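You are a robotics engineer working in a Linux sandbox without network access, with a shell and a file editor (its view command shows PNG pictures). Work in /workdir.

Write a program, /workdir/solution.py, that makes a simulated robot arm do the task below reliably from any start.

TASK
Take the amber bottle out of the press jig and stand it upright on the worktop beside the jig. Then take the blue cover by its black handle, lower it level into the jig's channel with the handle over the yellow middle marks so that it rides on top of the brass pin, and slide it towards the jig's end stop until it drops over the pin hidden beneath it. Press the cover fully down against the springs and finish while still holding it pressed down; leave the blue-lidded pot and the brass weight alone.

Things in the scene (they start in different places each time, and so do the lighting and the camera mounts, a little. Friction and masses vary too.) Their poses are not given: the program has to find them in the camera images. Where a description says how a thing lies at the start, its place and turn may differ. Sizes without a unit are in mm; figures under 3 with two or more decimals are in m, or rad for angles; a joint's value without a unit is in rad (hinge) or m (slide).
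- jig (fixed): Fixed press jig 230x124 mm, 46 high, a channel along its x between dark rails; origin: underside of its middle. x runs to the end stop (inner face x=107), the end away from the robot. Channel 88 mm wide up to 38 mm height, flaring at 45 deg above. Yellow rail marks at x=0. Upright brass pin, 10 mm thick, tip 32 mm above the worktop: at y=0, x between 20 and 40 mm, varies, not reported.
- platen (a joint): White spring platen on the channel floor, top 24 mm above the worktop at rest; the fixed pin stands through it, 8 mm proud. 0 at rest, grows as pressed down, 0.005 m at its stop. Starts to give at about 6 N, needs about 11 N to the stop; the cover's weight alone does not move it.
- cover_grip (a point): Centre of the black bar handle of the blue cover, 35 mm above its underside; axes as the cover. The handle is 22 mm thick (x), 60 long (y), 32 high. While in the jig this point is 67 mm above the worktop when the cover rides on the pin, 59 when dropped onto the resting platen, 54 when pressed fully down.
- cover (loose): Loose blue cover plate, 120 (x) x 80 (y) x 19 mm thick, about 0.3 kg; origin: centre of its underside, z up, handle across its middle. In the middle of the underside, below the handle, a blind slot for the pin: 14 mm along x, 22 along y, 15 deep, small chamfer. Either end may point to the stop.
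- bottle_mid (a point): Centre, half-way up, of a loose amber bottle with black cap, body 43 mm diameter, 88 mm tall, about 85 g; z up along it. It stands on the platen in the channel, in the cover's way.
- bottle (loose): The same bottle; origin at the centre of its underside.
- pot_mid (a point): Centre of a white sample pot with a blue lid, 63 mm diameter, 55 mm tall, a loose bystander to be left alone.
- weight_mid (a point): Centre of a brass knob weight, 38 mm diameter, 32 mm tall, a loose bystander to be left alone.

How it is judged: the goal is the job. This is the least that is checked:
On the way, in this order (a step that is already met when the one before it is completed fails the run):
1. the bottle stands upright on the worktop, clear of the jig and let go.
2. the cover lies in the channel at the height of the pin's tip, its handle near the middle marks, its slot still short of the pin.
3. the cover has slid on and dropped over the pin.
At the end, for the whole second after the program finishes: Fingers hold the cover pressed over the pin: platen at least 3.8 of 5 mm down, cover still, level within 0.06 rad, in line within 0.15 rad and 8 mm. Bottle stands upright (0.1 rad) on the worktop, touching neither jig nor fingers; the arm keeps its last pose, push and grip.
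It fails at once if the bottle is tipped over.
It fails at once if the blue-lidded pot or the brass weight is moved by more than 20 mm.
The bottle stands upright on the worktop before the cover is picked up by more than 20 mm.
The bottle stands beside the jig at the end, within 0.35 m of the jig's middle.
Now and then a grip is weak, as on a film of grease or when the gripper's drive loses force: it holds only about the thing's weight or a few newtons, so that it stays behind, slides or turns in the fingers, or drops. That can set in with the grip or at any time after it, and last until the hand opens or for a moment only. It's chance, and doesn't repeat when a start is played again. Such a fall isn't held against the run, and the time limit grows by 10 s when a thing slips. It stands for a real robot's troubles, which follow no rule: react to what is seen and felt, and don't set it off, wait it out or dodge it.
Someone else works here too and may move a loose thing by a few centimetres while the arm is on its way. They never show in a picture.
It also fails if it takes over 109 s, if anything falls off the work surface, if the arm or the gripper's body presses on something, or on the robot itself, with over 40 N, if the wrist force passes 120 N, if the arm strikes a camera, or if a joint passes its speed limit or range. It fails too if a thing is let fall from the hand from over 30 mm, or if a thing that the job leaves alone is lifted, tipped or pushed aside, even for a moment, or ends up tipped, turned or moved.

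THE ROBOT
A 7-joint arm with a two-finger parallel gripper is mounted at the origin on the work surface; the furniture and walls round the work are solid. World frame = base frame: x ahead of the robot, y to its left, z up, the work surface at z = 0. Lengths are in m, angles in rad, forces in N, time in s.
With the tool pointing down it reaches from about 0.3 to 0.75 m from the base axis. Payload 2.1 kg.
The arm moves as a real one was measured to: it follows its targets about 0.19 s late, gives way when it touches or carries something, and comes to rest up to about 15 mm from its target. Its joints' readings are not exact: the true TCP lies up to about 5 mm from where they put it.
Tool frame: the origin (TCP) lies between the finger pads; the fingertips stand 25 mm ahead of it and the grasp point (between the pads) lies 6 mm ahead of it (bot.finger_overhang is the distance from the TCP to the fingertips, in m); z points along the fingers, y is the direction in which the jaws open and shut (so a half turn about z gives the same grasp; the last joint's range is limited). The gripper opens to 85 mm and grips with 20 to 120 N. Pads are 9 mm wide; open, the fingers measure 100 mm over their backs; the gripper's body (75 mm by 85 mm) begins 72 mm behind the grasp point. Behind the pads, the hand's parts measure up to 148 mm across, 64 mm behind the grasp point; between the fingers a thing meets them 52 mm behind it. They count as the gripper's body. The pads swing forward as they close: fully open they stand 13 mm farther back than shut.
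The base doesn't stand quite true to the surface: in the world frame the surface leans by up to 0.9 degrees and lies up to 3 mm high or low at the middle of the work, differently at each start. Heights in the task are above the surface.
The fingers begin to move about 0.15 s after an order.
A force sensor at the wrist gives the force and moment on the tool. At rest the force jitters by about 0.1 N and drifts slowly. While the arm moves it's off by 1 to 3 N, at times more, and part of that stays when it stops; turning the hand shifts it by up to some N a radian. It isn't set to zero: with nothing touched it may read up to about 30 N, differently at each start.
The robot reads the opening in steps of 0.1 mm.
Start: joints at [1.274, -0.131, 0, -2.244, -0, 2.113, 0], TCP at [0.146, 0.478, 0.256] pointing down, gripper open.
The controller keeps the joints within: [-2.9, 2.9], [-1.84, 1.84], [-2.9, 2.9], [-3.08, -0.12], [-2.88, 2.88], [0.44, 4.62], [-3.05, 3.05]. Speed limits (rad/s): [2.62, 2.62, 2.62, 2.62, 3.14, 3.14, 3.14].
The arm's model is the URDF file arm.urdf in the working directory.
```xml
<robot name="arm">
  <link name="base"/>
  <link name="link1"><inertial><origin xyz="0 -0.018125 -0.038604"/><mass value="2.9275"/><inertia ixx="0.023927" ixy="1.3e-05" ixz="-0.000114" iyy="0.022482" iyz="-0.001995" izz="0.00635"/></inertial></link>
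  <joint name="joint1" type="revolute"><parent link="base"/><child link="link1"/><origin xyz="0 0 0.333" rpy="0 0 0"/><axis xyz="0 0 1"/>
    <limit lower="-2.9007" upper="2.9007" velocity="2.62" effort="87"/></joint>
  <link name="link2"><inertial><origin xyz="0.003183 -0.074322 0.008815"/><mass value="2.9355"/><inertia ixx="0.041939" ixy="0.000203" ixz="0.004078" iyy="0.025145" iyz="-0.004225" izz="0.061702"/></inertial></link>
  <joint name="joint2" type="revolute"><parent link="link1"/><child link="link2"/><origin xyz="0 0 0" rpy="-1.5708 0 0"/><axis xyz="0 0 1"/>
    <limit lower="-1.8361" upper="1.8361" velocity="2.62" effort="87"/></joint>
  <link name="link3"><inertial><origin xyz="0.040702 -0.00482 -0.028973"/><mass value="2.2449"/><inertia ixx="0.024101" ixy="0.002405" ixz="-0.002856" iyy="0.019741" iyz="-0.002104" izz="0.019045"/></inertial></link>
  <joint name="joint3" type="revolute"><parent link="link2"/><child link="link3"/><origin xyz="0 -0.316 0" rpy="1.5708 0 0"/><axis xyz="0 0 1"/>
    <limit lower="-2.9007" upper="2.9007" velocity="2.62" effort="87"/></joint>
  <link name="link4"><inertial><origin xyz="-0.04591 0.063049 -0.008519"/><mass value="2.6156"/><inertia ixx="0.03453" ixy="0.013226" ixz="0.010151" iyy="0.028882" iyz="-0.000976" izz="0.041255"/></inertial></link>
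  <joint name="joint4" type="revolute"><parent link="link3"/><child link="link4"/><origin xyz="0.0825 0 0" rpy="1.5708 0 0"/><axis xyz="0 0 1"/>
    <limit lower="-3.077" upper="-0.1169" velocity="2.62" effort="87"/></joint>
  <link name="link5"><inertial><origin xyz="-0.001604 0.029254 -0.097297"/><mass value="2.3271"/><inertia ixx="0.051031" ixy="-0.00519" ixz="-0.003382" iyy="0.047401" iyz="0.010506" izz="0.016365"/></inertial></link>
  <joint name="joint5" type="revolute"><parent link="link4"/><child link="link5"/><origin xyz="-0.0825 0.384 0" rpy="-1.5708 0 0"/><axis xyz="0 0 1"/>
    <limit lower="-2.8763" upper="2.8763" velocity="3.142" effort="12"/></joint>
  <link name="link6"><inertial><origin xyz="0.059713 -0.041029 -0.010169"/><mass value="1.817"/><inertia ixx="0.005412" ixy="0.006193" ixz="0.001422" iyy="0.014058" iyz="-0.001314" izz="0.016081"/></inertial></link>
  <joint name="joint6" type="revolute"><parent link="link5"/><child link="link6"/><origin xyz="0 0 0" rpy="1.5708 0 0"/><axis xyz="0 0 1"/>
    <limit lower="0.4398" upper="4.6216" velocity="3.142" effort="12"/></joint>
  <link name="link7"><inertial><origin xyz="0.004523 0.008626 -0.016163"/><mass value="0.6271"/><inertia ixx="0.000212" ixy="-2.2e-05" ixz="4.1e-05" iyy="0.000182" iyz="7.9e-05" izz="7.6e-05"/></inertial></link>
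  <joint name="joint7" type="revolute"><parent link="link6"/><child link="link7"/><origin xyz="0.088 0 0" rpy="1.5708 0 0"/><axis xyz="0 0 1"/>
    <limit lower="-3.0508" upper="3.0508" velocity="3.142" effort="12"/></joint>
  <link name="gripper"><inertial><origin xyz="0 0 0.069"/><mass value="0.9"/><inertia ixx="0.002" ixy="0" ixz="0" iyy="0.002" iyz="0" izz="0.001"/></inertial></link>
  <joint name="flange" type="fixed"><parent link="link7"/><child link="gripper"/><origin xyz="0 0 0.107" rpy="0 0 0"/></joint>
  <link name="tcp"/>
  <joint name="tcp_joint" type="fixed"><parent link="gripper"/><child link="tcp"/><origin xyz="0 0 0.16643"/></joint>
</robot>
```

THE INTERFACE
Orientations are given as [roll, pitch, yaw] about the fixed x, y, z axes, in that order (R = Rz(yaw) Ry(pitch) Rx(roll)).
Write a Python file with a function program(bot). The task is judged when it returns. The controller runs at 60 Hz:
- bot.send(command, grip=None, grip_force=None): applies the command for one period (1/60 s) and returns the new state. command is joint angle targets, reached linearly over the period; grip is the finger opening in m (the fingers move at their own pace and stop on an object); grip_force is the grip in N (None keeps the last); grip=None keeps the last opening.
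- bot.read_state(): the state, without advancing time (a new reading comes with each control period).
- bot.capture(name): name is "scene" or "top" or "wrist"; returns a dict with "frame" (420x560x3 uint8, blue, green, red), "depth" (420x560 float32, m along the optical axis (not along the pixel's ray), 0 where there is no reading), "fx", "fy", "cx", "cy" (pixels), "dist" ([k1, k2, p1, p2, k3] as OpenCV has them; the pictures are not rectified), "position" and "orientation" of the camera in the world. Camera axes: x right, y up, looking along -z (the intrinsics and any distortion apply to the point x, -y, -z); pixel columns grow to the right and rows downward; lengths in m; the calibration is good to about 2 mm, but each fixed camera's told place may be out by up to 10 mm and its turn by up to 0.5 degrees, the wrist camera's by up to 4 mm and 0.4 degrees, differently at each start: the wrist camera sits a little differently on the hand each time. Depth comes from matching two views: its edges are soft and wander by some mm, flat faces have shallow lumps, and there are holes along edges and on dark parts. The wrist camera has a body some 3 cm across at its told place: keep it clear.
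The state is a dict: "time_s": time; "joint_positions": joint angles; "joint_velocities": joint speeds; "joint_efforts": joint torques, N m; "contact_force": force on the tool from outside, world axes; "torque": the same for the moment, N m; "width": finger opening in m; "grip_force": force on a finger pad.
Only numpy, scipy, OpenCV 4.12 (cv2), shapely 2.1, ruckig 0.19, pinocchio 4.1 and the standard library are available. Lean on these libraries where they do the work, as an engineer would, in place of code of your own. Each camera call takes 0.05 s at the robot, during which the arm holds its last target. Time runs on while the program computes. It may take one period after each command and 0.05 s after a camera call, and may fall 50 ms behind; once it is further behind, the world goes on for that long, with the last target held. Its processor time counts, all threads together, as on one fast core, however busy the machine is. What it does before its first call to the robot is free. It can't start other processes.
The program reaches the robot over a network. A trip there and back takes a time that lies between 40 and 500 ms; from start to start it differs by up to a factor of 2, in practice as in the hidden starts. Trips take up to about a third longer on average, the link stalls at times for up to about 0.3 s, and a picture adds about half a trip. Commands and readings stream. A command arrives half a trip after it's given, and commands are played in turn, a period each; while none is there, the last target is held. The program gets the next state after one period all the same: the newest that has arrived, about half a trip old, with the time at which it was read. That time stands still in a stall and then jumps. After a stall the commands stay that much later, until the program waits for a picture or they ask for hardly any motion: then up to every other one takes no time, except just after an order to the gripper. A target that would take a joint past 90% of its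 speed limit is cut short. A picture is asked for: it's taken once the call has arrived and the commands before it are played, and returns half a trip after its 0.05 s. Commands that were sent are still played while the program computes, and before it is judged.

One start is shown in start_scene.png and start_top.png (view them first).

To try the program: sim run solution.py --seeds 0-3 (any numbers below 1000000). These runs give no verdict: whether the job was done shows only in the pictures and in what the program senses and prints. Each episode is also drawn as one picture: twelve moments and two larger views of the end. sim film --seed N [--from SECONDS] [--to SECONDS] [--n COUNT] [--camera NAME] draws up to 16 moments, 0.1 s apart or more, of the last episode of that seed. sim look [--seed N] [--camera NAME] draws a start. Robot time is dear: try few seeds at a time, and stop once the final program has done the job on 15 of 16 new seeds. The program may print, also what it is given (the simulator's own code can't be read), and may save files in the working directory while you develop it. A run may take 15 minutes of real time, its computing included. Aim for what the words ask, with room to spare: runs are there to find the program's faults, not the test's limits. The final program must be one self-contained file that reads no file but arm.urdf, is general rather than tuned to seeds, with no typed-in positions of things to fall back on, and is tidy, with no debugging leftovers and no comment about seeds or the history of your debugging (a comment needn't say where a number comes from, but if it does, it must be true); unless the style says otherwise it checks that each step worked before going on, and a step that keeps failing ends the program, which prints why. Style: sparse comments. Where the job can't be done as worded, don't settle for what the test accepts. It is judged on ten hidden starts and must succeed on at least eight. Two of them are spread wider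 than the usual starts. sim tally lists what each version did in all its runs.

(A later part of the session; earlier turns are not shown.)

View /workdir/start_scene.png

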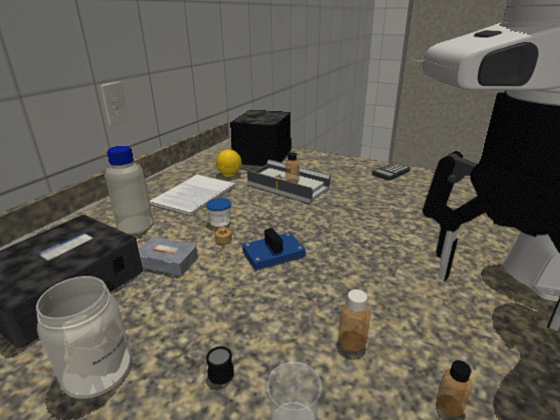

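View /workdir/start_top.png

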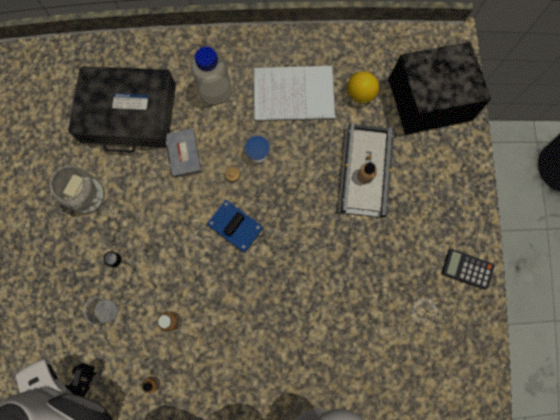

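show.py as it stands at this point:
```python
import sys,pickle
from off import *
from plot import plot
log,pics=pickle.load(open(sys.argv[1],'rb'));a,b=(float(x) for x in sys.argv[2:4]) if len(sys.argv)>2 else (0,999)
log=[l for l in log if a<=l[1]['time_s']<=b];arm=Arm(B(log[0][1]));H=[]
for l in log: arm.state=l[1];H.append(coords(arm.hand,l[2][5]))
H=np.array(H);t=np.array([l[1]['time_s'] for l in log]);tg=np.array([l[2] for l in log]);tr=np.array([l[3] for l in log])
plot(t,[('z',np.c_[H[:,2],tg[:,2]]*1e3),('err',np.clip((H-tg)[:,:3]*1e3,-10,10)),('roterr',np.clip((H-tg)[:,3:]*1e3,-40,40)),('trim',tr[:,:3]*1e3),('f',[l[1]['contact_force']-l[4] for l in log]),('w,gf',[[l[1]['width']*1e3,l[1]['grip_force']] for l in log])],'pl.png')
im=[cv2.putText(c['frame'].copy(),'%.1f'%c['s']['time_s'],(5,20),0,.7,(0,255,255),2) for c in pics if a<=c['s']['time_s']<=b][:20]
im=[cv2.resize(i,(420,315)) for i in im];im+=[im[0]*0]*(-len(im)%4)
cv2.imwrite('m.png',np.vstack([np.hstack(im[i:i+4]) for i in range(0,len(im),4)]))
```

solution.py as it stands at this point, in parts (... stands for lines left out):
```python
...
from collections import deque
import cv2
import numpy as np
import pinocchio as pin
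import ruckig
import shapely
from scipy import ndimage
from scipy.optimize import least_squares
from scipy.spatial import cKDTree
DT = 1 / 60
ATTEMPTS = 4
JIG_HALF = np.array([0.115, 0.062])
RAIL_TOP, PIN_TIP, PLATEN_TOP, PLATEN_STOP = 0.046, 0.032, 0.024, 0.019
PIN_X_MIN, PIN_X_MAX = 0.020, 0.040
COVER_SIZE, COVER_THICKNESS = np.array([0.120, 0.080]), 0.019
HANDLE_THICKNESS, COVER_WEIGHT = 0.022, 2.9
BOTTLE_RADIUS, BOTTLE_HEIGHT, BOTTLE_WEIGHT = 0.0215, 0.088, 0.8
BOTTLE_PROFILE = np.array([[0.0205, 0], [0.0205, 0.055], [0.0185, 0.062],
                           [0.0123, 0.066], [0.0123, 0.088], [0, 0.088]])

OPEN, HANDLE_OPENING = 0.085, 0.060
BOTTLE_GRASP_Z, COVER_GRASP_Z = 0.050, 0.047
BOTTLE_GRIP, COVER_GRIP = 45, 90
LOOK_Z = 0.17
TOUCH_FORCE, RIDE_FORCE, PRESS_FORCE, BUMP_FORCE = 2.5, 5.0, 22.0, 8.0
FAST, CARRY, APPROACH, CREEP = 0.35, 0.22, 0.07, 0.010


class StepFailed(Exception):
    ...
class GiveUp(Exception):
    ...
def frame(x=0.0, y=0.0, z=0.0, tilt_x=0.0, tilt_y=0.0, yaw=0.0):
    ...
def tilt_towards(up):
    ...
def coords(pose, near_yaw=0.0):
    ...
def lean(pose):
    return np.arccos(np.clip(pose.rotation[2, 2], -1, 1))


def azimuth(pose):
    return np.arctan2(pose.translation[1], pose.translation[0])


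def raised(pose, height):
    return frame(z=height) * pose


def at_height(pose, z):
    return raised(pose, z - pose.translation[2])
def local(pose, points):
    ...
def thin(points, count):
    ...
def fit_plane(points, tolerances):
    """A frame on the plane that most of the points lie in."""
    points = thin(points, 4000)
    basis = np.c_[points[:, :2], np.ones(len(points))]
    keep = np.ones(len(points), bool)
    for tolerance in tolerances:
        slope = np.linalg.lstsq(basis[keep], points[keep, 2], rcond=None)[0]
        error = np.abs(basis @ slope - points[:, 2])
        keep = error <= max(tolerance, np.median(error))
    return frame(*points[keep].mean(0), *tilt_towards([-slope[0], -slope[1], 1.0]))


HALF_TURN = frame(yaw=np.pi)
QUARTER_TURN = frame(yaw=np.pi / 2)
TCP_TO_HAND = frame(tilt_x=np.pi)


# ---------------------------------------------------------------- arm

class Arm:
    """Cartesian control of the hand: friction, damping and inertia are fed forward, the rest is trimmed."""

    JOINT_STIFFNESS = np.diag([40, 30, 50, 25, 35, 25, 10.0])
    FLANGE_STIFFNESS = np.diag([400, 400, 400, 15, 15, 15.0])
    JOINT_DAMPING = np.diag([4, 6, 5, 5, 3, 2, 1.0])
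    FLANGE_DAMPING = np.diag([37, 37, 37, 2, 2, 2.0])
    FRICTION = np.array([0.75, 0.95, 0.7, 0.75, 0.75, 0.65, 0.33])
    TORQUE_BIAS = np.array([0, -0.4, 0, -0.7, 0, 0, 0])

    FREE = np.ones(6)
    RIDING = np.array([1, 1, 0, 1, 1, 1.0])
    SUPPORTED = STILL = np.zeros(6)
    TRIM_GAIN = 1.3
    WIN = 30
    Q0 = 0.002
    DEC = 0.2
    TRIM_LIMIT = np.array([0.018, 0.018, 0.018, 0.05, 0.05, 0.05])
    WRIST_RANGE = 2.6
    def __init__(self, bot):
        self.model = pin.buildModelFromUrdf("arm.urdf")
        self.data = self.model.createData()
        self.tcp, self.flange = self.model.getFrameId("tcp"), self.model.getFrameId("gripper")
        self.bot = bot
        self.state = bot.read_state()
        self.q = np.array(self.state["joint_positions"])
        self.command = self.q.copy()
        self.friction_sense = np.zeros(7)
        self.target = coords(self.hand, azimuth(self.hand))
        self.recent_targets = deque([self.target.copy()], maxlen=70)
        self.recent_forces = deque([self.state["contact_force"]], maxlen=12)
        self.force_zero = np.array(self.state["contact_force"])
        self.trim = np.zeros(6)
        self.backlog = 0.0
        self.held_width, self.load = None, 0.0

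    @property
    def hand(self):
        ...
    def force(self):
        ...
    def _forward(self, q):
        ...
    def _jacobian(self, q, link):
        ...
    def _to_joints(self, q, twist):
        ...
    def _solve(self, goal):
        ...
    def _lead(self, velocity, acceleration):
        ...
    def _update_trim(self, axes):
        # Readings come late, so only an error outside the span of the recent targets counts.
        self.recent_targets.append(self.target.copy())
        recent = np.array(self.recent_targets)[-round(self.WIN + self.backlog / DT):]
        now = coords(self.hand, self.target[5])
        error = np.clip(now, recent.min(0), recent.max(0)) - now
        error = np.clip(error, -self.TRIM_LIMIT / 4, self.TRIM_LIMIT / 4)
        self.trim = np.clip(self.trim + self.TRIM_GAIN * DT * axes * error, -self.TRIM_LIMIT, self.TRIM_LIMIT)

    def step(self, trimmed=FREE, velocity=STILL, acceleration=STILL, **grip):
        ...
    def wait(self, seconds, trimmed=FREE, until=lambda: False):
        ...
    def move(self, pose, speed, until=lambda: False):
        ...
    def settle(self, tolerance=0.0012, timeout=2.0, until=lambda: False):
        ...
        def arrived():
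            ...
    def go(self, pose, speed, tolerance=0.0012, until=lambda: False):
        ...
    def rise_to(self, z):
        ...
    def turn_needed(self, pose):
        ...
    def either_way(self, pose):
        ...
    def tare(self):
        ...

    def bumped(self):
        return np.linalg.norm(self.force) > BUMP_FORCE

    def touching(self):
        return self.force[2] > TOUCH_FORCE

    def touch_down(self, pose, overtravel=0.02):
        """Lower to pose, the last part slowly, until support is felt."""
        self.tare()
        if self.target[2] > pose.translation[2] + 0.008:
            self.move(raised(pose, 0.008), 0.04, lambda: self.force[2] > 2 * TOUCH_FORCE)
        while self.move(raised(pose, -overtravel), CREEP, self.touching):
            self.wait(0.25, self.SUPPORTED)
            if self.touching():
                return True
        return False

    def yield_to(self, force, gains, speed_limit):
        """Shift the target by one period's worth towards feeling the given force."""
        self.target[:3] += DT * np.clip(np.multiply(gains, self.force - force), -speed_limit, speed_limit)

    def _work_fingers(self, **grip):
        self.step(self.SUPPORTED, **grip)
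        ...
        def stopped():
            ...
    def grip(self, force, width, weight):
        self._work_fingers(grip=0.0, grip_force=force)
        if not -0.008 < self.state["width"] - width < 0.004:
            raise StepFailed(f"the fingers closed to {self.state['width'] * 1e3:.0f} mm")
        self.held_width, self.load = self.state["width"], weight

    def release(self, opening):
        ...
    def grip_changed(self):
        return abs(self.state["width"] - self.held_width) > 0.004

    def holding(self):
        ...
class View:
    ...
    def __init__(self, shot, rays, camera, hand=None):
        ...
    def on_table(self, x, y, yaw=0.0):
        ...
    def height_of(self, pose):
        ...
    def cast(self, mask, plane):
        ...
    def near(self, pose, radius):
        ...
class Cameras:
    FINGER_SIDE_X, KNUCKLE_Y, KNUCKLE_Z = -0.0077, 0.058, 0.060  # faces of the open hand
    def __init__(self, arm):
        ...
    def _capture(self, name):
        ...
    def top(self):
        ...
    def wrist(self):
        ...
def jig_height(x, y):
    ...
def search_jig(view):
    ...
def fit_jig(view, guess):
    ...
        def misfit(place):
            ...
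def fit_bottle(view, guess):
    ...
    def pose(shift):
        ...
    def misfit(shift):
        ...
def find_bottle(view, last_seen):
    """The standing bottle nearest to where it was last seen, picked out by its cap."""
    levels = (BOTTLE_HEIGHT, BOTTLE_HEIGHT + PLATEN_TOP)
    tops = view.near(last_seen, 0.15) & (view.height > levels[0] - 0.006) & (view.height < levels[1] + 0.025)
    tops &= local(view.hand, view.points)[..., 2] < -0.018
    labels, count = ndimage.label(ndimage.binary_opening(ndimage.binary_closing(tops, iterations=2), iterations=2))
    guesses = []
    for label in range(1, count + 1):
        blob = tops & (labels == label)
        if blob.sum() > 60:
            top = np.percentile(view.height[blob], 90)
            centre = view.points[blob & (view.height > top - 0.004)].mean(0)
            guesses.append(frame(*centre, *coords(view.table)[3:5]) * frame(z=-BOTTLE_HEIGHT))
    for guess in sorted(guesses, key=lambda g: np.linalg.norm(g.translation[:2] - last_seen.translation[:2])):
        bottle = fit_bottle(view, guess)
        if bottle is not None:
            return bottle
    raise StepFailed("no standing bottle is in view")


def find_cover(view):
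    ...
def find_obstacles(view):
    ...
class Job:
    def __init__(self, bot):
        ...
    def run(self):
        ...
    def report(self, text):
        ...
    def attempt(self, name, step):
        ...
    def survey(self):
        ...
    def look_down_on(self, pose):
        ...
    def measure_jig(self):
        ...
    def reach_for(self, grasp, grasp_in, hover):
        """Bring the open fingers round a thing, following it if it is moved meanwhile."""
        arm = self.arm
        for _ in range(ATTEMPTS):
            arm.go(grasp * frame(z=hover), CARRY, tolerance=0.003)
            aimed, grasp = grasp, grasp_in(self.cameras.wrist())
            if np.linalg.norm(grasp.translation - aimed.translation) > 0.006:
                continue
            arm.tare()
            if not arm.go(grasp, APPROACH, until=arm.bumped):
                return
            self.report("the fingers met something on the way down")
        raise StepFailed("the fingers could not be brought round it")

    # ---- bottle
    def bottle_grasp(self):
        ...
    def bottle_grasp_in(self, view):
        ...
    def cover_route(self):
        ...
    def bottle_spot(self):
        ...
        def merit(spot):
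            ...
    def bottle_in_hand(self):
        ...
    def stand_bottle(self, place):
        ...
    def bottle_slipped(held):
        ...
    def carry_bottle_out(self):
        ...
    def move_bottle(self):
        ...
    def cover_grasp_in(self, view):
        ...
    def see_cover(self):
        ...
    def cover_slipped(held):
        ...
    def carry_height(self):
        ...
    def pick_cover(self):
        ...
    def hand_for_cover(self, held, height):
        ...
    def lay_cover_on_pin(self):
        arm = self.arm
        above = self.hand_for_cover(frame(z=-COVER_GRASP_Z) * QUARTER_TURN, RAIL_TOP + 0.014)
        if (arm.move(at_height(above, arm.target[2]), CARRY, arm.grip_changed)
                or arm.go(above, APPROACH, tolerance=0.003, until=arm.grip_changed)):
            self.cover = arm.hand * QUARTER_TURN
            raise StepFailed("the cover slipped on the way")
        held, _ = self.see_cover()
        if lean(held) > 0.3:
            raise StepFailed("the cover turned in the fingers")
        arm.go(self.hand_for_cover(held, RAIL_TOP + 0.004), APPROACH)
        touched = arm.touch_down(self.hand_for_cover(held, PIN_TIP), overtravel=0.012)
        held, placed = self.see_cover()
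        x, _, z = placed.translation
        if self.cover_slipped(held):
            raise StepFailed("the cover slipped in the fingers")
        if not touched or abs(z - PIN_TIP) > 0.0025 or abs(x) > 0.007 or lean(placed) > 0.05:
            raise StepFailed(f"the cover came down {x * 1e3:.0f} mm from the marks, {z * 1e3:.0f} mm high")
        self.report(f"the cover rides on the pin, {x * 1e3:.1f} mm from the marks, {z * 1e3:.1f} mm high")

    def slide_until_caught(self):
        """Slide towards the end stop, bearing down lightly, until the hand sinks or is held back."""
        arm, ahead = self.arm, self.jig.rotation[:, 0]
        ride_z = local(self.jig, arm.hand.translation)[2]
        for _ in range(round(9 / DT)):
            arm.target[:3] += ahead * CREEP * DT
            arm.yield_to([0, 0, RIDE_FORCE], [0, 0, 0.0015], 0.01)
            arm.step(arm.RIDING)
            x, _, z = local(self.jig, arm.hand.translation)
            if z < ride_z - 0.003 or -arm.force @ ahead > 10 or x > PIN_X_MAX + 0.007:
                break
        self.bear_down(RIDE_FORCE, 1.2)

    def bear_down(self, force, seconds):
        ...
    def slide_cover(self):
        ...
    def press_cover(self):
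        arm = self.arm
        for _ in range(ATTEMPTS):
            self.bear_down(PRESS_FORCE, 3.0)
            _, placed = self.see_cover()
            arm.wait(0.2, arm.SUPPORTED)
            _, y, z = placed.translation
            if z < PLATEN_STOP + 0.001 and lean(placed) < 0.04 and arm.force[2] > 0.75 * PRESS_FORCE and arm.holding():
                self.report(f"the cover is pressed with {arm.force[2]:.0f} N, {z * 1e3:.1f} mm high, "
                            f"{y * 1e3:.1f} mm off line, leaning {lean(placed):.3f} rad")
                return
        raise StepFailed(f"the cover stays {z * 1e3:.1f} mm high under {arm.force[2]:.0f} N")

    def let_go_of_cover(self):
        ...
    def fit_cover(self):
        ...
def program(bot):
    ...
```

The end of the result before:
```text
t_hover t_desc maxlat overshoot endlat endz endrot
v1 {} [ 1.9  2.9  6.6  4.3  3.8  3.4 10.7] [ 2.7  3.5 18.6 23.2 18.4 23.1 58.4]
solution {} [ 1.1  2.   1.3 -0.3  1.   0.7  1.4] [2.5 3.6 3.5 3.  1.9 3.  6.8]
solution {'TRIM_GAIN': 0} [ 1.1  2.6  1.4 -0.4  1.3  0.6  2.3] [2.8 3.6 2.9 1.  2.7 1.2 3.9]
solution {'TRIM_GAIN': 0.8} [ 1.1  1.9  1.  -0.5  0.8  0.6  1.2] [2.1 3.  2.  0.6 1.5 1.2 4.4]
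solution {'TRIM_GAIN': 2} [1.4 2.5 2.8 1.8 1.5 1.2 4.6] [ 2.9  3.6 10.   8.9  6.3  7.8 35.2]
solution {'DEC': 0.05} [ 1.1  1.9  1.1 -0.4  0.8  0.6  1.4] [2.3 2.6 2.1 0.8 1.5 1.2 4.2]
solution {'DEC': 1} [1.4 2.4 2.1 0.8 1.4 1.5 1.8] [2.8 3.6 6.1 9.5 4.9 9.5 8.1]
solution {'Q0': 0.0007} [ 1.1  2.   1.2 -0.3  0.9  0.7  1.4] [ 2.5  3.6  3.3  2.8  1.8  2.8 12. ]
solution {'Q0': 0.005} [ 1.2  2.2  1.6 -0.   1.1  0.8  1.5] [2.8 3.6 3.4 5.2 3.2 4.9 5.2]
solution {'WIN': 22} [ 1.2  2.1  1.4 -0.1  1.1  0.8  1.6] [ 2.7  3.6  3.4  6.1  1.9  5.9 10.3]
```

```bash
cd /workdir; cat > ed.py <<'E'
s=open('solution.py').read()
def rep(a,b):
    global s
    assert s.count(a)==1,a
    s=s.replace(a,b)
def between(a,b,t):
    global s
    i=s.index(a);j=s.index(b,i);s=s[:i]+t+s[j:]
def save(): open('solution.py','w').write(s);open('dev.py','w').write(s+open('tail.py').read())
E
python3 - <<'E'
from ed import *
rep("TRIM_GAIN = 1.3\n    WIN = 30\n    Q0 = 0.002\n    DEC = 0.2","FRICTION_REVERSAL = 0.0015\n    READING_DELAY = 0.47\n    TRIM_GAIN, TRIM_RANGE = 0.9, 0.08")
rep("self.WIN + self.backlog / DT","(self.READING_DELAY + self.backlog) / DT")
rep("self.Q0","self.FRICTION_REVERSAL");rep("self.DEC","self.TRIM_RANGE")
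rep("0.050, 0.047","0.050, 0.048")
rep('''        self.backlog = 0.0
        self.held_width, self.load = None, 0.0
''','''        self.backlog = 0.0
        self.recent_grips = deque([0.0], maxlen=12)
        self.held_width, self.held_force, self.load = None, 0.0, 0.0
''')
rep('''        stalled =''','''        self.recent_grips.append(self.state["grip_force"])
        stalled =''')
rep('''self.held_width, self.load = self.state["width"], weight''','''self.held_width, self.held_force, self.load = self.state["width"], force, weight''')
rep('''self.held_width) > 0.004
''','''self.held_width) > 0.004 or max(self.recent_grips) < 0.4 * self.held_force
''')
rep('''    tops &= local(view.hand, view.points)[..., 2] < -0.018
''','''    _, y, z = local(view.hand, view.points[tops]).T
    tops[tops] = (z < -0.018) | ((np.abs(y) < 0.036) & (z < 0.046))  # leave out the open hand
''')
between("            aimed, grasp = grasp, grasp_in","        raise StepFailed(\"the fingers could not",'''            aimed, grasp = grasp, grasp_in(self.cameras.wrist())
            if not close_to(grasp, aimed, 0.006):
                continue
            arm.tare()
            if arm.go(grasp, APPROACH, until=arm.bumped):
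                self.report("the fingers met something on the way down")
            elif close_to(grasp_in(self.cameras.wrist()), arm.hand, 0.0045):
                return
            arm.move(grasp * frame(z=hover), CARRY)
''')
rep('''            arm.move(grasp * frame(z=hover), CARRY)
''','')
rep('''def raised(pose''','''def close_to(pose, other, distance):
    offset = pose.actInv(other)
    return np.linalg.norm(offset.translation) < distance and np.linalg.norm(pin.log3(offset.rotation)) < 0.08


def raised(pose''')
rep('''        if (arm.move(at_height(above, arm.target[2]), CARRY, arm.grip_changed)
                or arm.go(above, APPROACH, tolerance=0.003, until=arm.grip_changed)):
            self.cover = arm.hand * QUARTER_TURN
            raise StepFailed("the cover slipped on the way")
''','''        if arm.go(at_height(above, arm.target[2]), CARRY, tolerance=0.006, until=lambda: not arm.holding()):
            self.cover = arm.hand * QUARTER_TURN
            raise StepFailed("the cover fell on the way")
''')
rep("RAIL_TOP + 0.014)","RAIL_TOP)")
rep("        if self.cover_slipped(held):","        if self.cover_slipped(held) or arm.grip_changed():")
rep("            arm.step(arm.RIDING)","            arm.step(arm.RIDING, np.r_[ahead * CREEP, 0, 0, 0])")
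rep('''            _, y, z = placed.translation
            if z <''','''            _, y, z = placed.translation
            if arm.grip_changed():
                self.report("the grip gave way under the press")
                self.bear_down(TOUCH_FORCE, 2.0)
                arm.release(HANDLE_OPENING)
                arm.go(self.cover_grasp_in(self.cameras.wrist()), APPROACH, tolerance=0.002)
                arm.grip(COVER_GRIP, HANDLE_THICKNESS, COVER_WEIGHT)
            elif z <''')
rep(" > 0.75 * PRESS_FORCE and arm.holding():"," > 0.75 * PRESS_FORCE:")
save()
E
sim run dev.py --seeds 2-5
```

```text
seed 2: ran (48.83 s, 0.82 s of it while the program computed)
  peaks (forces smoothed over 0.04 s; joint_speed as a share of its limit): {'wrist_N': 18.63, 'joint_speed': 0.41}; upsets: ['cover was moved 19 mm at 21.8 s']
  printed:
      0.0 s  survey the worktop: done
      3.9 s  measure the jig: done
     10.5 s     bottle held [  2.4  -0.1 -51.6  -3.6 -19.6   0. ]
     12.3 s     bottle held [  2.3   0.2 -51.6  -0.2 -17.7   0. ]
     19.1 s  stand the bottle beside the jig: done
     30.1 s     held [   1.4    0.3  -48.6    0.8   -1.2 1571.2] placed [-215.7  486.4   60.2    9.5   -5.4 3100.5] F [-0.3 -0.3 -3.1]
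     33.8 s     held [   1.4    0.3  -48.6    1.2   -1.7 1571.4] placed [   -0.6     2.1    65.4     2.8    -0.2 -3140.3] F [-0.2 -0.2 -3.5]
     38.6 s     held [   1.4    0.2  -48.6    0.5   -2.1 1571. ] placed [    1.3     0.     32.1     0.5    -6.  -3140.7] F [-1.   0.5  3.7]
     38.6 s  the cover rides on the pin, 1.3 mm from the marks, 32.1 mm high
     43.2 s     held [   1.4    0.2  -48.6   -0.3   -2.2 1570.5] placed [  31.1    1.2   24.4    1.4    1.4 3140.2] F [-0.7  0.   3.7]
     43.2 s  the cover dropped over the pin, 31.1 mm from the marks, 24.4 mm high
     46.6 s     held [   1.4    0.1  -48.5   -4.3   -2.2 1569.5] placed [  30.7    1.2   19.3    2.     3.4 3139.1] F [-3.9  1.7 19.7]
     47.3 s  the cover is pressed with 21 N, 19.3 mm high, 1.2 mm off line, leaning 0.004 rad
     47.3 s  fit and press the cover: done
    data/r3610969.pkl
seed 3: ran (43.11 s, 0.89 s of it while the program computed)
  peaks (forces smoothed over 0.04 s; joint_speed as a share of its limit): {'wrist_N': 20.58, 'joint_speed': 0.43}; upsets: ['cover was moved 25 mm at 2.1 s']
  printed:
      0.0 s  survey the worktop: done
      3.7 s  measure the jig: done
      9.9 s     bottle held [  1.7  -0.  -50.8  -2.2 -17.4   0. ]
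     11.6 s     bottle held [  1.7  -0.1 -50.9  -4.1 -17.5   0. ]
     18.2 s  stand the bottle beside the jig: done
     27.2 s     held [   0.8   -0.1  -49.2   -2.    -0.3 1570. ] placed [  -5.4  439.    64.7    3.5  -11.2 2994. ] F [-0.2 -0.2 -2.5]
     30.3 s     held [    0.8    -0.    -49.2    -1.9    -0.7 -1564.5] placed [ 0.9 -0.  64.6 -0.7 -2.9  7. ] F [-0.6 -0.8 -2.8]
     34.1 s     held [    1.     -0.1   -49.2    -2.7    -1.9 -1567. ] placed [ 1.  -0.5 32.2 -0.6 -4.4 -1.5] F [-0.7 -0.   2.6]
     34.1 s  the cover rides on the pin, 1.0 mm from the marks, 32.2 mm high
     37.5 s     held [    1.     -0.1   -49.2    -3.7    -0.7 -1565.5] placed [19.7  1.  24.4  2.   2.1 -0.6] F [-0.6 -0.2  3.5]
     37.5 s  the cover dropped over the pin, 19.7 mm from the marks, 24.4 mm high
     41.0 s     held [    1.     -0.1   -49.1    -4.     -2.9 -1565.6] placed [21.3  0.2 19.3  3.9  1.5 -0.8] F [-4.6  1.1 22. ]
     41.6 s  the cover is pressed with 23 N, 19.3 mm high, 0.2 mm off line, leaning 0.004 rad
     41.6 s  fit and press the cover: done
    data/r95261631.pkl
seed 4: ran (43.4 s, 0.91 s of it while the program computed)
  peaks (forces smoothed over 0.04 s; joint_speed as a share of its limit): {'wrist_N': 18.7, 'joint_speed': 0.42}
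  printed:
      0.0 s  survey the worktop: done
      3.7 s  measure the jig: done
      9.3 s     bottle held [  0.9   0.1 -51.2   2.4  -2.4   0. ]
     11.0 s     bottle held [  1.2  -0.2 -57.5  -1.5  -6.8   0. ]
     17.6 s  stand the bottle beside the jig: done
     26.2 s     held [   -0.4     0.1   -49.6    -0.3    -0.3 -1563.5] placed [-184.8  552.7   66.6    8.8   -2.3 1339. ] F [ 0.3 -0.  -1.8]
     29.9 s     held [  -0.5   -0.1  -49.7   -1.3    0.7 1570. ] placed [    0.5     0.3    65.3     1.1    -4.7 -3141.4] F [-2.9 -0.2 -2.2]
     33.5 s     held [  -0.4   -0.1  -49.6   -1.6    0.6 1570. ] placed [    1.2     0.2    32.3    -0.2    -5.  -3141.5] F [-0.7  0.4  3.6]
     33.5 s  the cover rides on the pin, 1.2 mm from the marks, 32.3 mm high
     38.0 s     held [  -0.4   -0.1  -49.6   -2.6   -0.8 1573.2] placed [   31.3     0.5    24.5     1.8     2.5 -3137.8] F [-0.6  0.2  3.4]
     38.0 s  the cover dropped over the pin, 31.3 mm from the marks, 24.5 mm high
     41.4 s     held [  -0.4   -0.2  -49.6   -5.7   -0.2 1575.4] placed [   31.5     0.6    19.4     1.8     3.6 -3136.8] F [-3.2  1.5 20.2]
     42.0 s  the cover is pressed with 21 N, 19.4 mm high, 0.6 mm off line, leaning 0.004 rad
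     42.0 s  fit and press the cover: done
    data/r98717954.pkl
seed 5: ran (48.31 s, 0.89 s of it while the program computed)
  peaks (forces smoothed over 0.04 s; joint_speed as a share of its limit): {'wrist_N': 19.57, 'joint_speed': 0.53}
  printed:
      0.0 s  survey the worktop: done
      3.5 s  measure the jig: done
      9.4 s     bottle held [  1.8   0.4 -51.    2.4 -10.1   0. ]
     11.3 s     bottle held [  1.9   0.5 -51.    5.1 -11.1   0. ]
     17.2 s  stand the bottle beside the jig: done
     24.2 s     held [  -4.5    0.3  -63.4    3.9   14.5 1570.7] placed [-108.2  338.8    0.3    4.1   -2.  2379.4] F [-0.4  0.  -0.1]
     26.0 s  fit and press the cover: the cover slipped on lifting
     33.3 s     held [  -0.     0.1  -49.2    0.1   -1.4 1570.3] placed [-106.6  340.7   62.2    9.    -6.4 2380.7] F [ 0.3  0.3 -2. ]
     36.1 s     held [   0.1    0.2  -49.2   -0.2   -1.2 1570.6] placed [   0.9    0.3   65.5    2.3   -3.  3141.3] F [-1.2 -0.3 -2.7]
     39.8 s     held [   0.1    0.2  -49.2   -0.2   -0.4 1568.5] placed [   1.1   -0.4   32.1   -1.1   -4.  3141.1] F [-0.7  0.1  2.8]
     39.8 s  the cover rides on the pin, 1.1 mm from the marks, 32.1 mm high
     43.1 s     held [   0.3    0.1  -49.2   -2.    -3.6 1566.5] placed [  19.4    1.4   24.3    2.8    1.4 3137.5] F [-0.9 -0.4  3.6]
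     43.1 s  the cover dropped over the pin, 19.4 mm from the marks, 24.3 mm high
     46.4 s     held [   0.3    0.1  -49.1   -3.8   -2.8 1565.6] placed [  20.5    1.1   19.3    2.5    1.8 3136.5] F [-4.3  1.2 21.2]
     46.9 s  the cover is pressed with 22 N, 19.3 mm high, 1.1 mm off line, leaning 0.003 rad
     46.9 s  fit and press the cover: done
    data/r6865553.pkl
seed 2 drawn, picture: /workdir/pics/film_15_2.png
seed 3 drawn, picture: /workdir/pics/film_15_3.png
seed 4 drawn, picture: /workdir/pics/film_15_4.png
seed 5 drawn, picture: /workdir/pics/film_15_5.png
4 run
```

```bash
cd /workdir; python3 show.py data/r98717954.pkl; cp pl.png pl4.png; python3 show.py data/r6865553.pkl 17 34
```

View /workdir/pl4.png

View /workdir/pl.png

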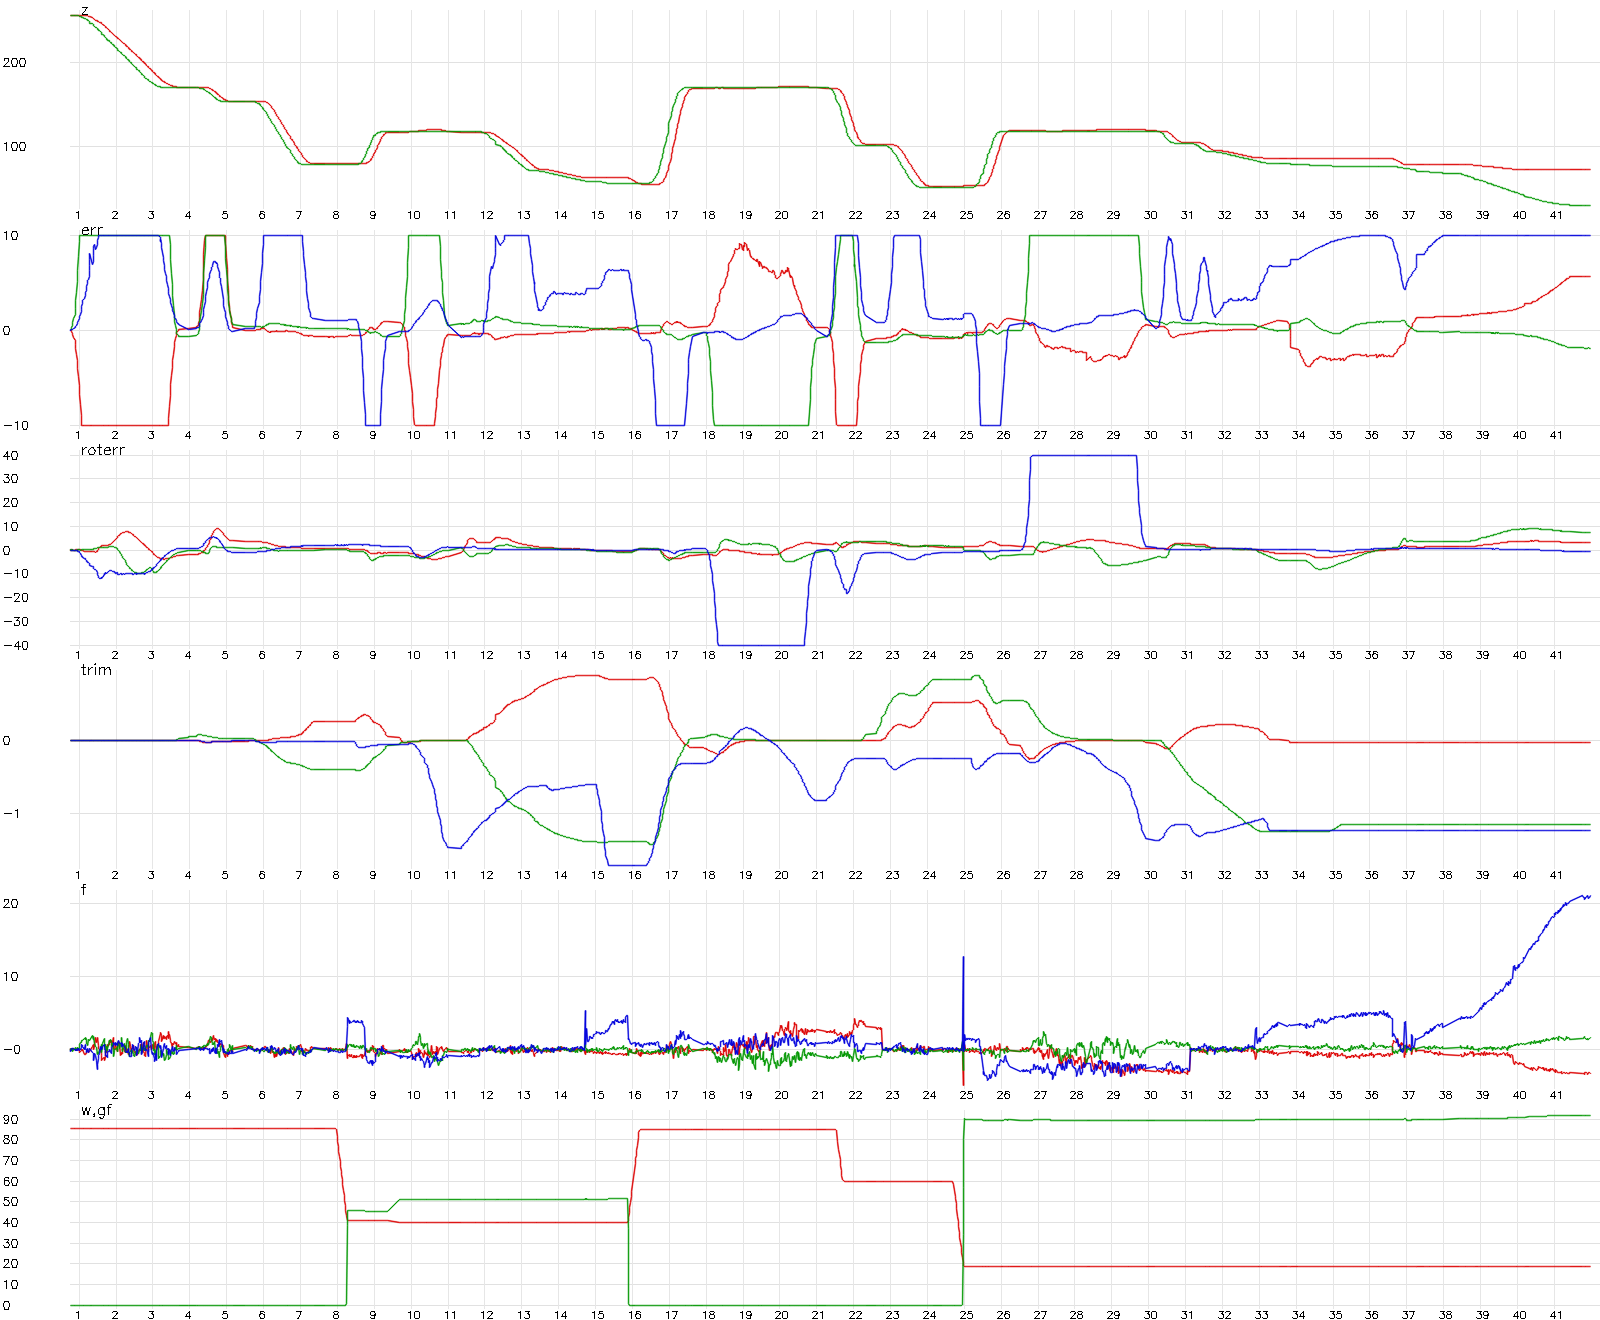

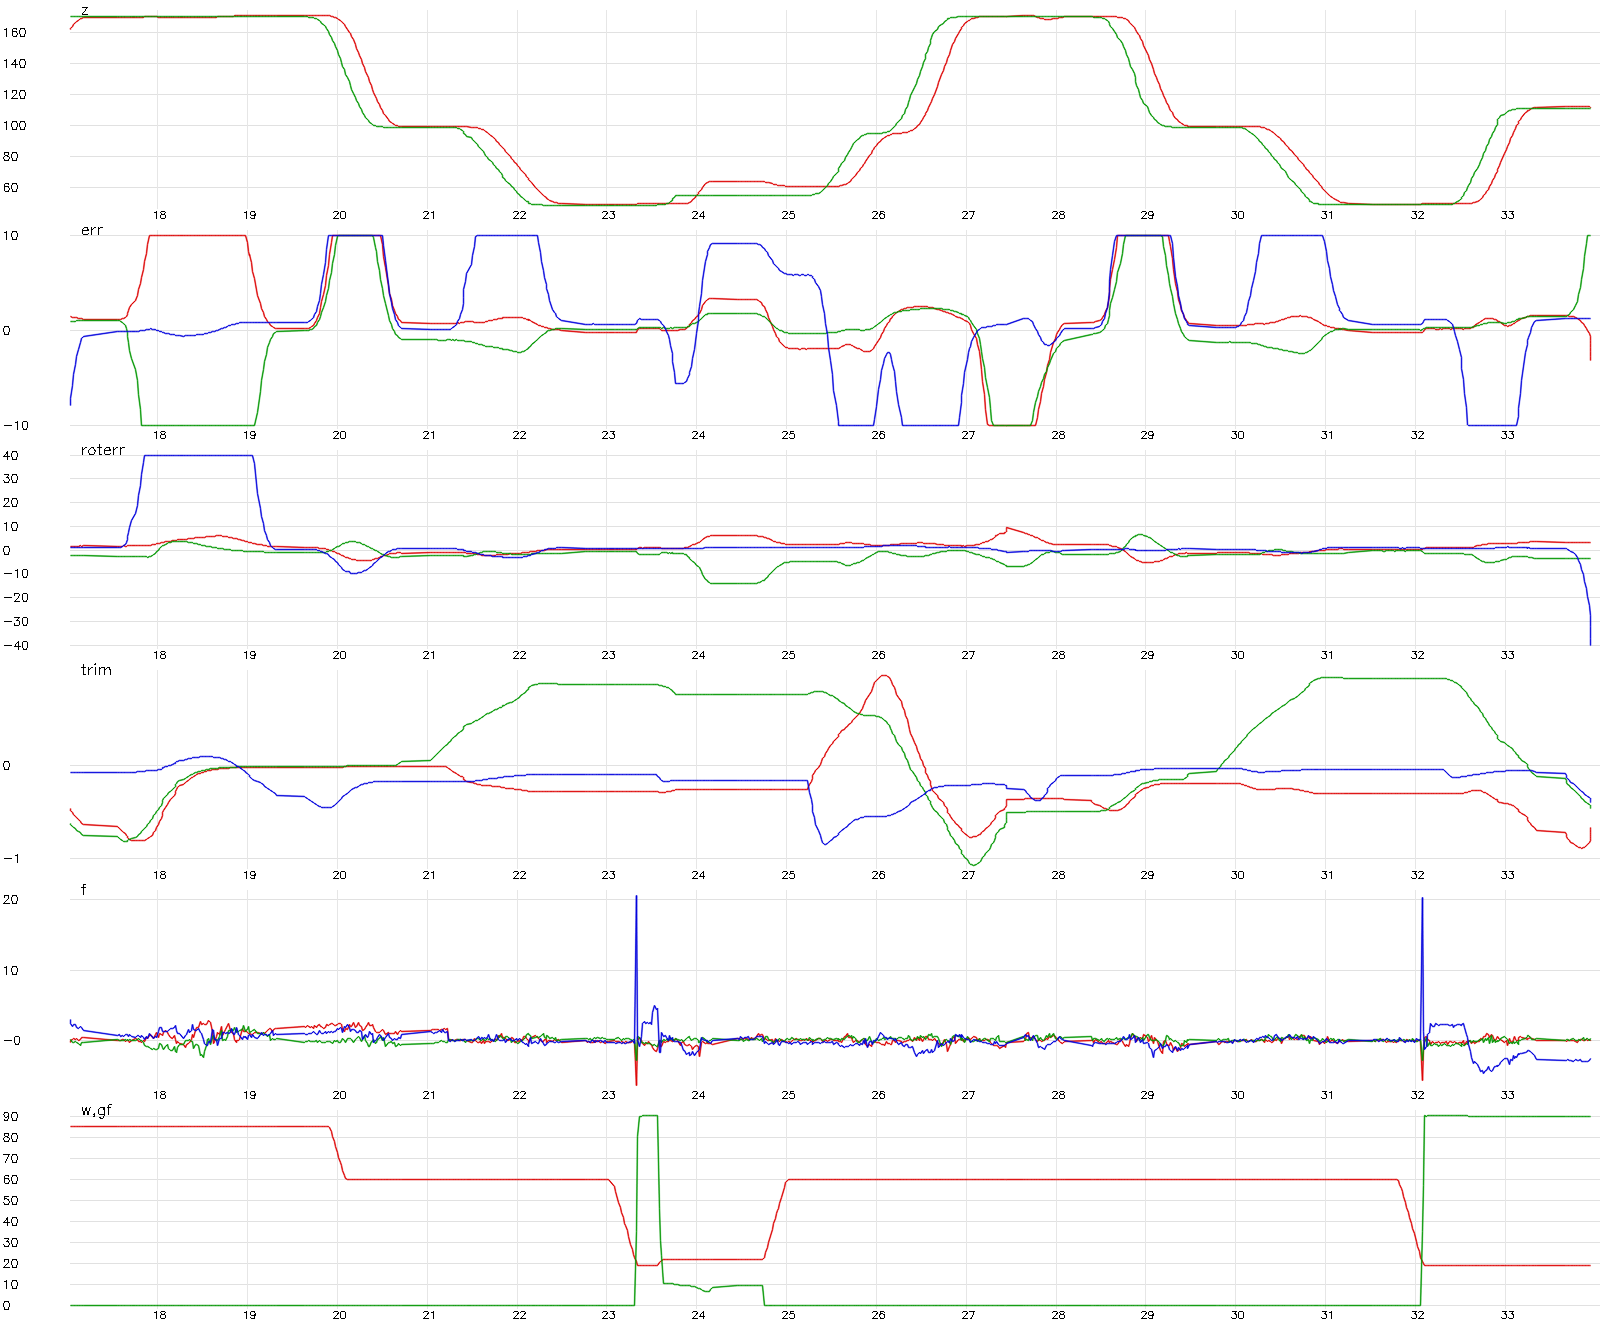

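```bash
cd /workdir; python3 - <<'E'
from ed import *
rep("deque([0.0], maxlen=12)","deque([0.0], maxlen=8)")
between('''        self.tare()
        if self.target[2] >''',"    def yield_to",'''        self.tare()
        if self.target[2] > pose.translation[2] + 0.007:
            self.move(raised(pose, 0.007), 0.05, lambda: self.force[2] > 2 * TOUCH_FORCE or not self.holding())
        while self.holding() and self.move(raised(pose, -overtravel), CREEP,
                                           lambda: self.touching() or not self.holding()):
            self.wait(0.25, self.SUPPORTED)
            if self.touching():
                return True
        return False

''')
rep("def touch_down(self, pose, overtravel=0.02)","def touch_down(self, pose, overtravel)")
rep("until support is felt.","until support is felt or the load is lost.")
save()
E
cat > inj.py <<'E'

_send=_Tap.send;_jobs=[];_ji=Job.__init__
def _j(s,b): _jobs.insert(0,s);_ji(s,b)
Job.__init__=_j
def _snd(s,q,**k):
    j=_jobs[0];a=j.arm
    if not hasattr(s,'n') and a.held_width is not None:
        x,y,z=local(j.jig,a.target[:3]);bot=a.held_width>.03
        if (WHEN): s.n=0;print('INJECT',a.state['time_s'])
    if hasattr(s,'n'):
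        if s.n==0:k['grip']=a.held_width+.008
        if s.n==14 and a.held_width is not None:k['grip']=0.
        s.n+=1
    return _send(s,q,**k)
_Tap.send=_snd
E
mk(){ (cat dev.py; sed "s/WHEN/$2/" inj.py) > inj_$1.py; }
mk a "bot and abs(y)>.105"; mk c "not bot and np.hypot(x,y)<.05"; mk d "not bot and np.hypot(x,y)<.01 and z<.1"
sim run inj_a.py --seeds 6; sim run inj_c.py --seeds 7; sim run inj_d.py --seeds 8
```

```text
seed 6: ran (23.49 s, 0.96 s of it while the program computed)
  peaks (forces smoothed over 0.04 s; joint_speed as a share of its limit): {'wrist_N': 3.91, 'joint_speed': 0.42}
  printed:
      0.0 s  survey the worktop: done
      3.8 s  measure the jig: done
      9.8 s     bottle held [  0.9   0.2 -51.1   2.4  -4.    0. ]
    INJECT 10.9583
     11.6 s     bottle held [-12.2   0.5 -85.    6.8  41.9   0. ]
     13.2 s  no support was felt under the bottle
     15.5 s  stand the bottle beside the jig: no standing bottle is in view
     17.8 s  stand the bottle beside the jig: no standing bottle is in view
     19.8 s  stand the bottle beside the jig: no standing bottle is in view
     22.0 s  stand the bottle beside the jig: no standing bottle is in view
    Stopped: could not stand the bottle beside the jig in 4 attempts: no standing bottle is in view
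    data/r91826077.pkl
seed 6 drawn, picture: /workdir/pics/film_16_6.png
1 run
seed 7: ran (49.03 s, 0.92 s of it while the program computed)
  peaks (forces smoothed over 0.04 s; joint_speed as a share of its limit): {'wrist_N': 18.65, 'joint_speed': 0.44}
  printed:
      0.0 s  survey the worktop: done
      3.4 s  measure the jig: done
      9.6 s     bottle held [  1.7  -0.1 -51.3  -0.5 -18.2   0. ]
     11.1 s     bottle held [  1.7   0.1 -51.3   3.9 -17.6   0. ]
     17.1 s  stand the bottle beside the jig: done
     24.7 s     held [   -0.9    -0.    -48.8     0.2    -0.6 -1571.2] placed [-226.8  219.8   65.3    5.8    2.6 1210.2] F [-0.  -0.1 -2. ]
    INJECT 26.2083
     28.8 s  fit and press the cover: the cover fell on the way
     35.2 s     held [  -1.2    0.2  -49.8    2.2   -2.1 1582.5] placed [  -6.2   -0.1   65.7   -0.2  -87.3 3121.9] F [ 0.1 -0.3 -1.9]
     36.2 s     held [  -1.2    0.2  -49.9    1.7   -2.9 1579. ] placed [   -0.3    -0.3    65.7     6.1     0.2 -3134.7] F [ 0.2 -0.4 -2.3]
     40.0 s     held [  -1.1    0.2  -49.8    0.8   -2.4 1578.5] placed [   1.1    0.2   32.1    0.2   -5.  3141.1] F [-1.1  0.3  3.9]
     40.0 s  the cover rides on the pin, 1.1 mm from the marks, 32.1 mm high
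     43.7 s     held [  -1.     0.1  -49.9    0.9   -3.5 1574. ] placed [  23.6    0.4   24.3    0.8    1.3 3136.9] F [-1.  -0.   3.2]
     43.7 s  the cover dropped over the pin, 23.6 mm from the marks, 24.3 mm high
     47.1 s     held [  -1.    -0.1  -49.8   -2.6   -3.9 1569.9] placed [  23.2    0.3   19.2    1.7    3.7 3132.4] F [-4.   1.3 19.7]
     47.6 s  the cover is pressed with 20 N, 19.2 mm high, 0.3 mm off line, leaning 0.004 rad
     47.6 s  fit and press the cover: done
    data/r62758895.pkl
seed 7 drawn, picture: /workdir/pics/film_17_7.png
1 run
seed 8: ran (73.59 s, 1.19 s of it while the program computed)
  peaks (forces smoothed over 0.04 s; joint_speed as a share of its limit): {'wrist_N': 18.71, 'joint_speed': 0.49}; upsets: ['cover was moved 16 mm at 2.9 s']
  printed:
      0.0 s  survey the worktop: done
      3.9 s  measure the jig: done
      9.9 s  the bottle slipped on lifting
      9.9 s     bottle held [  0.9   0.3 -51.3  -2.7 -14.9   0. ]
     15.2 s  no support was felt under the bottle
     17.5 s  stand the bottle beside the jig: it does not yet stand clear of the jig
     23.8 s     bottle held [  1.3   0.5 -51.   11.3 -17.3   0. ]
     25.5 s     bottle held [  1.4   0.4 -51.    7.8 -17.6   0. ]
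     32.2 s  stand the bottle beside the jig: done
     41.0 s     held [   0.2    0.   -49.1    1.3    0.6 1569.9] placed [ -95.   327.8   66.2    5.6   -8.3 1991.7] F [ 0.1 -0.  -2.9]
     43.7 s     held [    0.2     0.2   -49.2     2.1     1.1 -1569.6] placed [-0.6  0.4 65.   1.2  1.2  1.3] F [ 3.7 -2.9 -2.9]
    INJECT 44.55
     46.0 s     held [    0.3    -3.8   -71.3   -80.3    -2.8 -1579.4] placed [  5.3  -0.4  29.5   2.9 -86.1  -8.7] F [-0.8  0.1  4.2]
     48.3 s  fit and press the cover: the cover slipped in the fingers
     57.7 s     held [   -1.3     0.1   -48.7     1.6    -1.5 -1569.9] placed [  7.3  -0.1  65.4   3.8 -89.1  -5.2] F [ 0.1 -0.2 -2.3]
     59.0 s     held [   -1.4     0.1   -48.7     1.6    -1.7 -1571.1] placed [-1.6 -2.3 66.   3.2  0.3 -1.2] F [ 0.6 -0.2 -2.7]
     62.8 s     held [   -1.3     0.1   -48.7     0.5    -1.5 -1570.5] placed [ 1.4 -0.9 32.  -2.6 -6.5  0.5] F [-0.4  0.2  3.7]
     62.8 s  the cover rides on the pin, 1.4 mm from the marks, 32.0 mm high
     68.0 s     held [   -1.1    -0.6   -48.7    -0.5    -1.3 -1571.1] placed [38.2  0.5 24.4  1.7  2.6  0.8] F [-0.5  0.3  3.6]
     68.0 s  the cover dropped over the pin, 38.2 mm from the marks, 24.4 mm high
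     71.4 s     held [   -1.2    -0.7   -48.6    -2.9    -0.6 -1571.7] placed [38.7  0.2 19.2  2.5  3.  -1.1] F [-3.1  0.6 20. ]
     72.0 s  the cover is pressed with 21 N, 19.2 mm high, 0.2 mm off line, leaning 0.004 rad
     72.0 s  fit and press the cover: done
    data/r92257550.pkl
seed 8 drawn, picture: /workdir/pics/film_18_8.png
1 run
```

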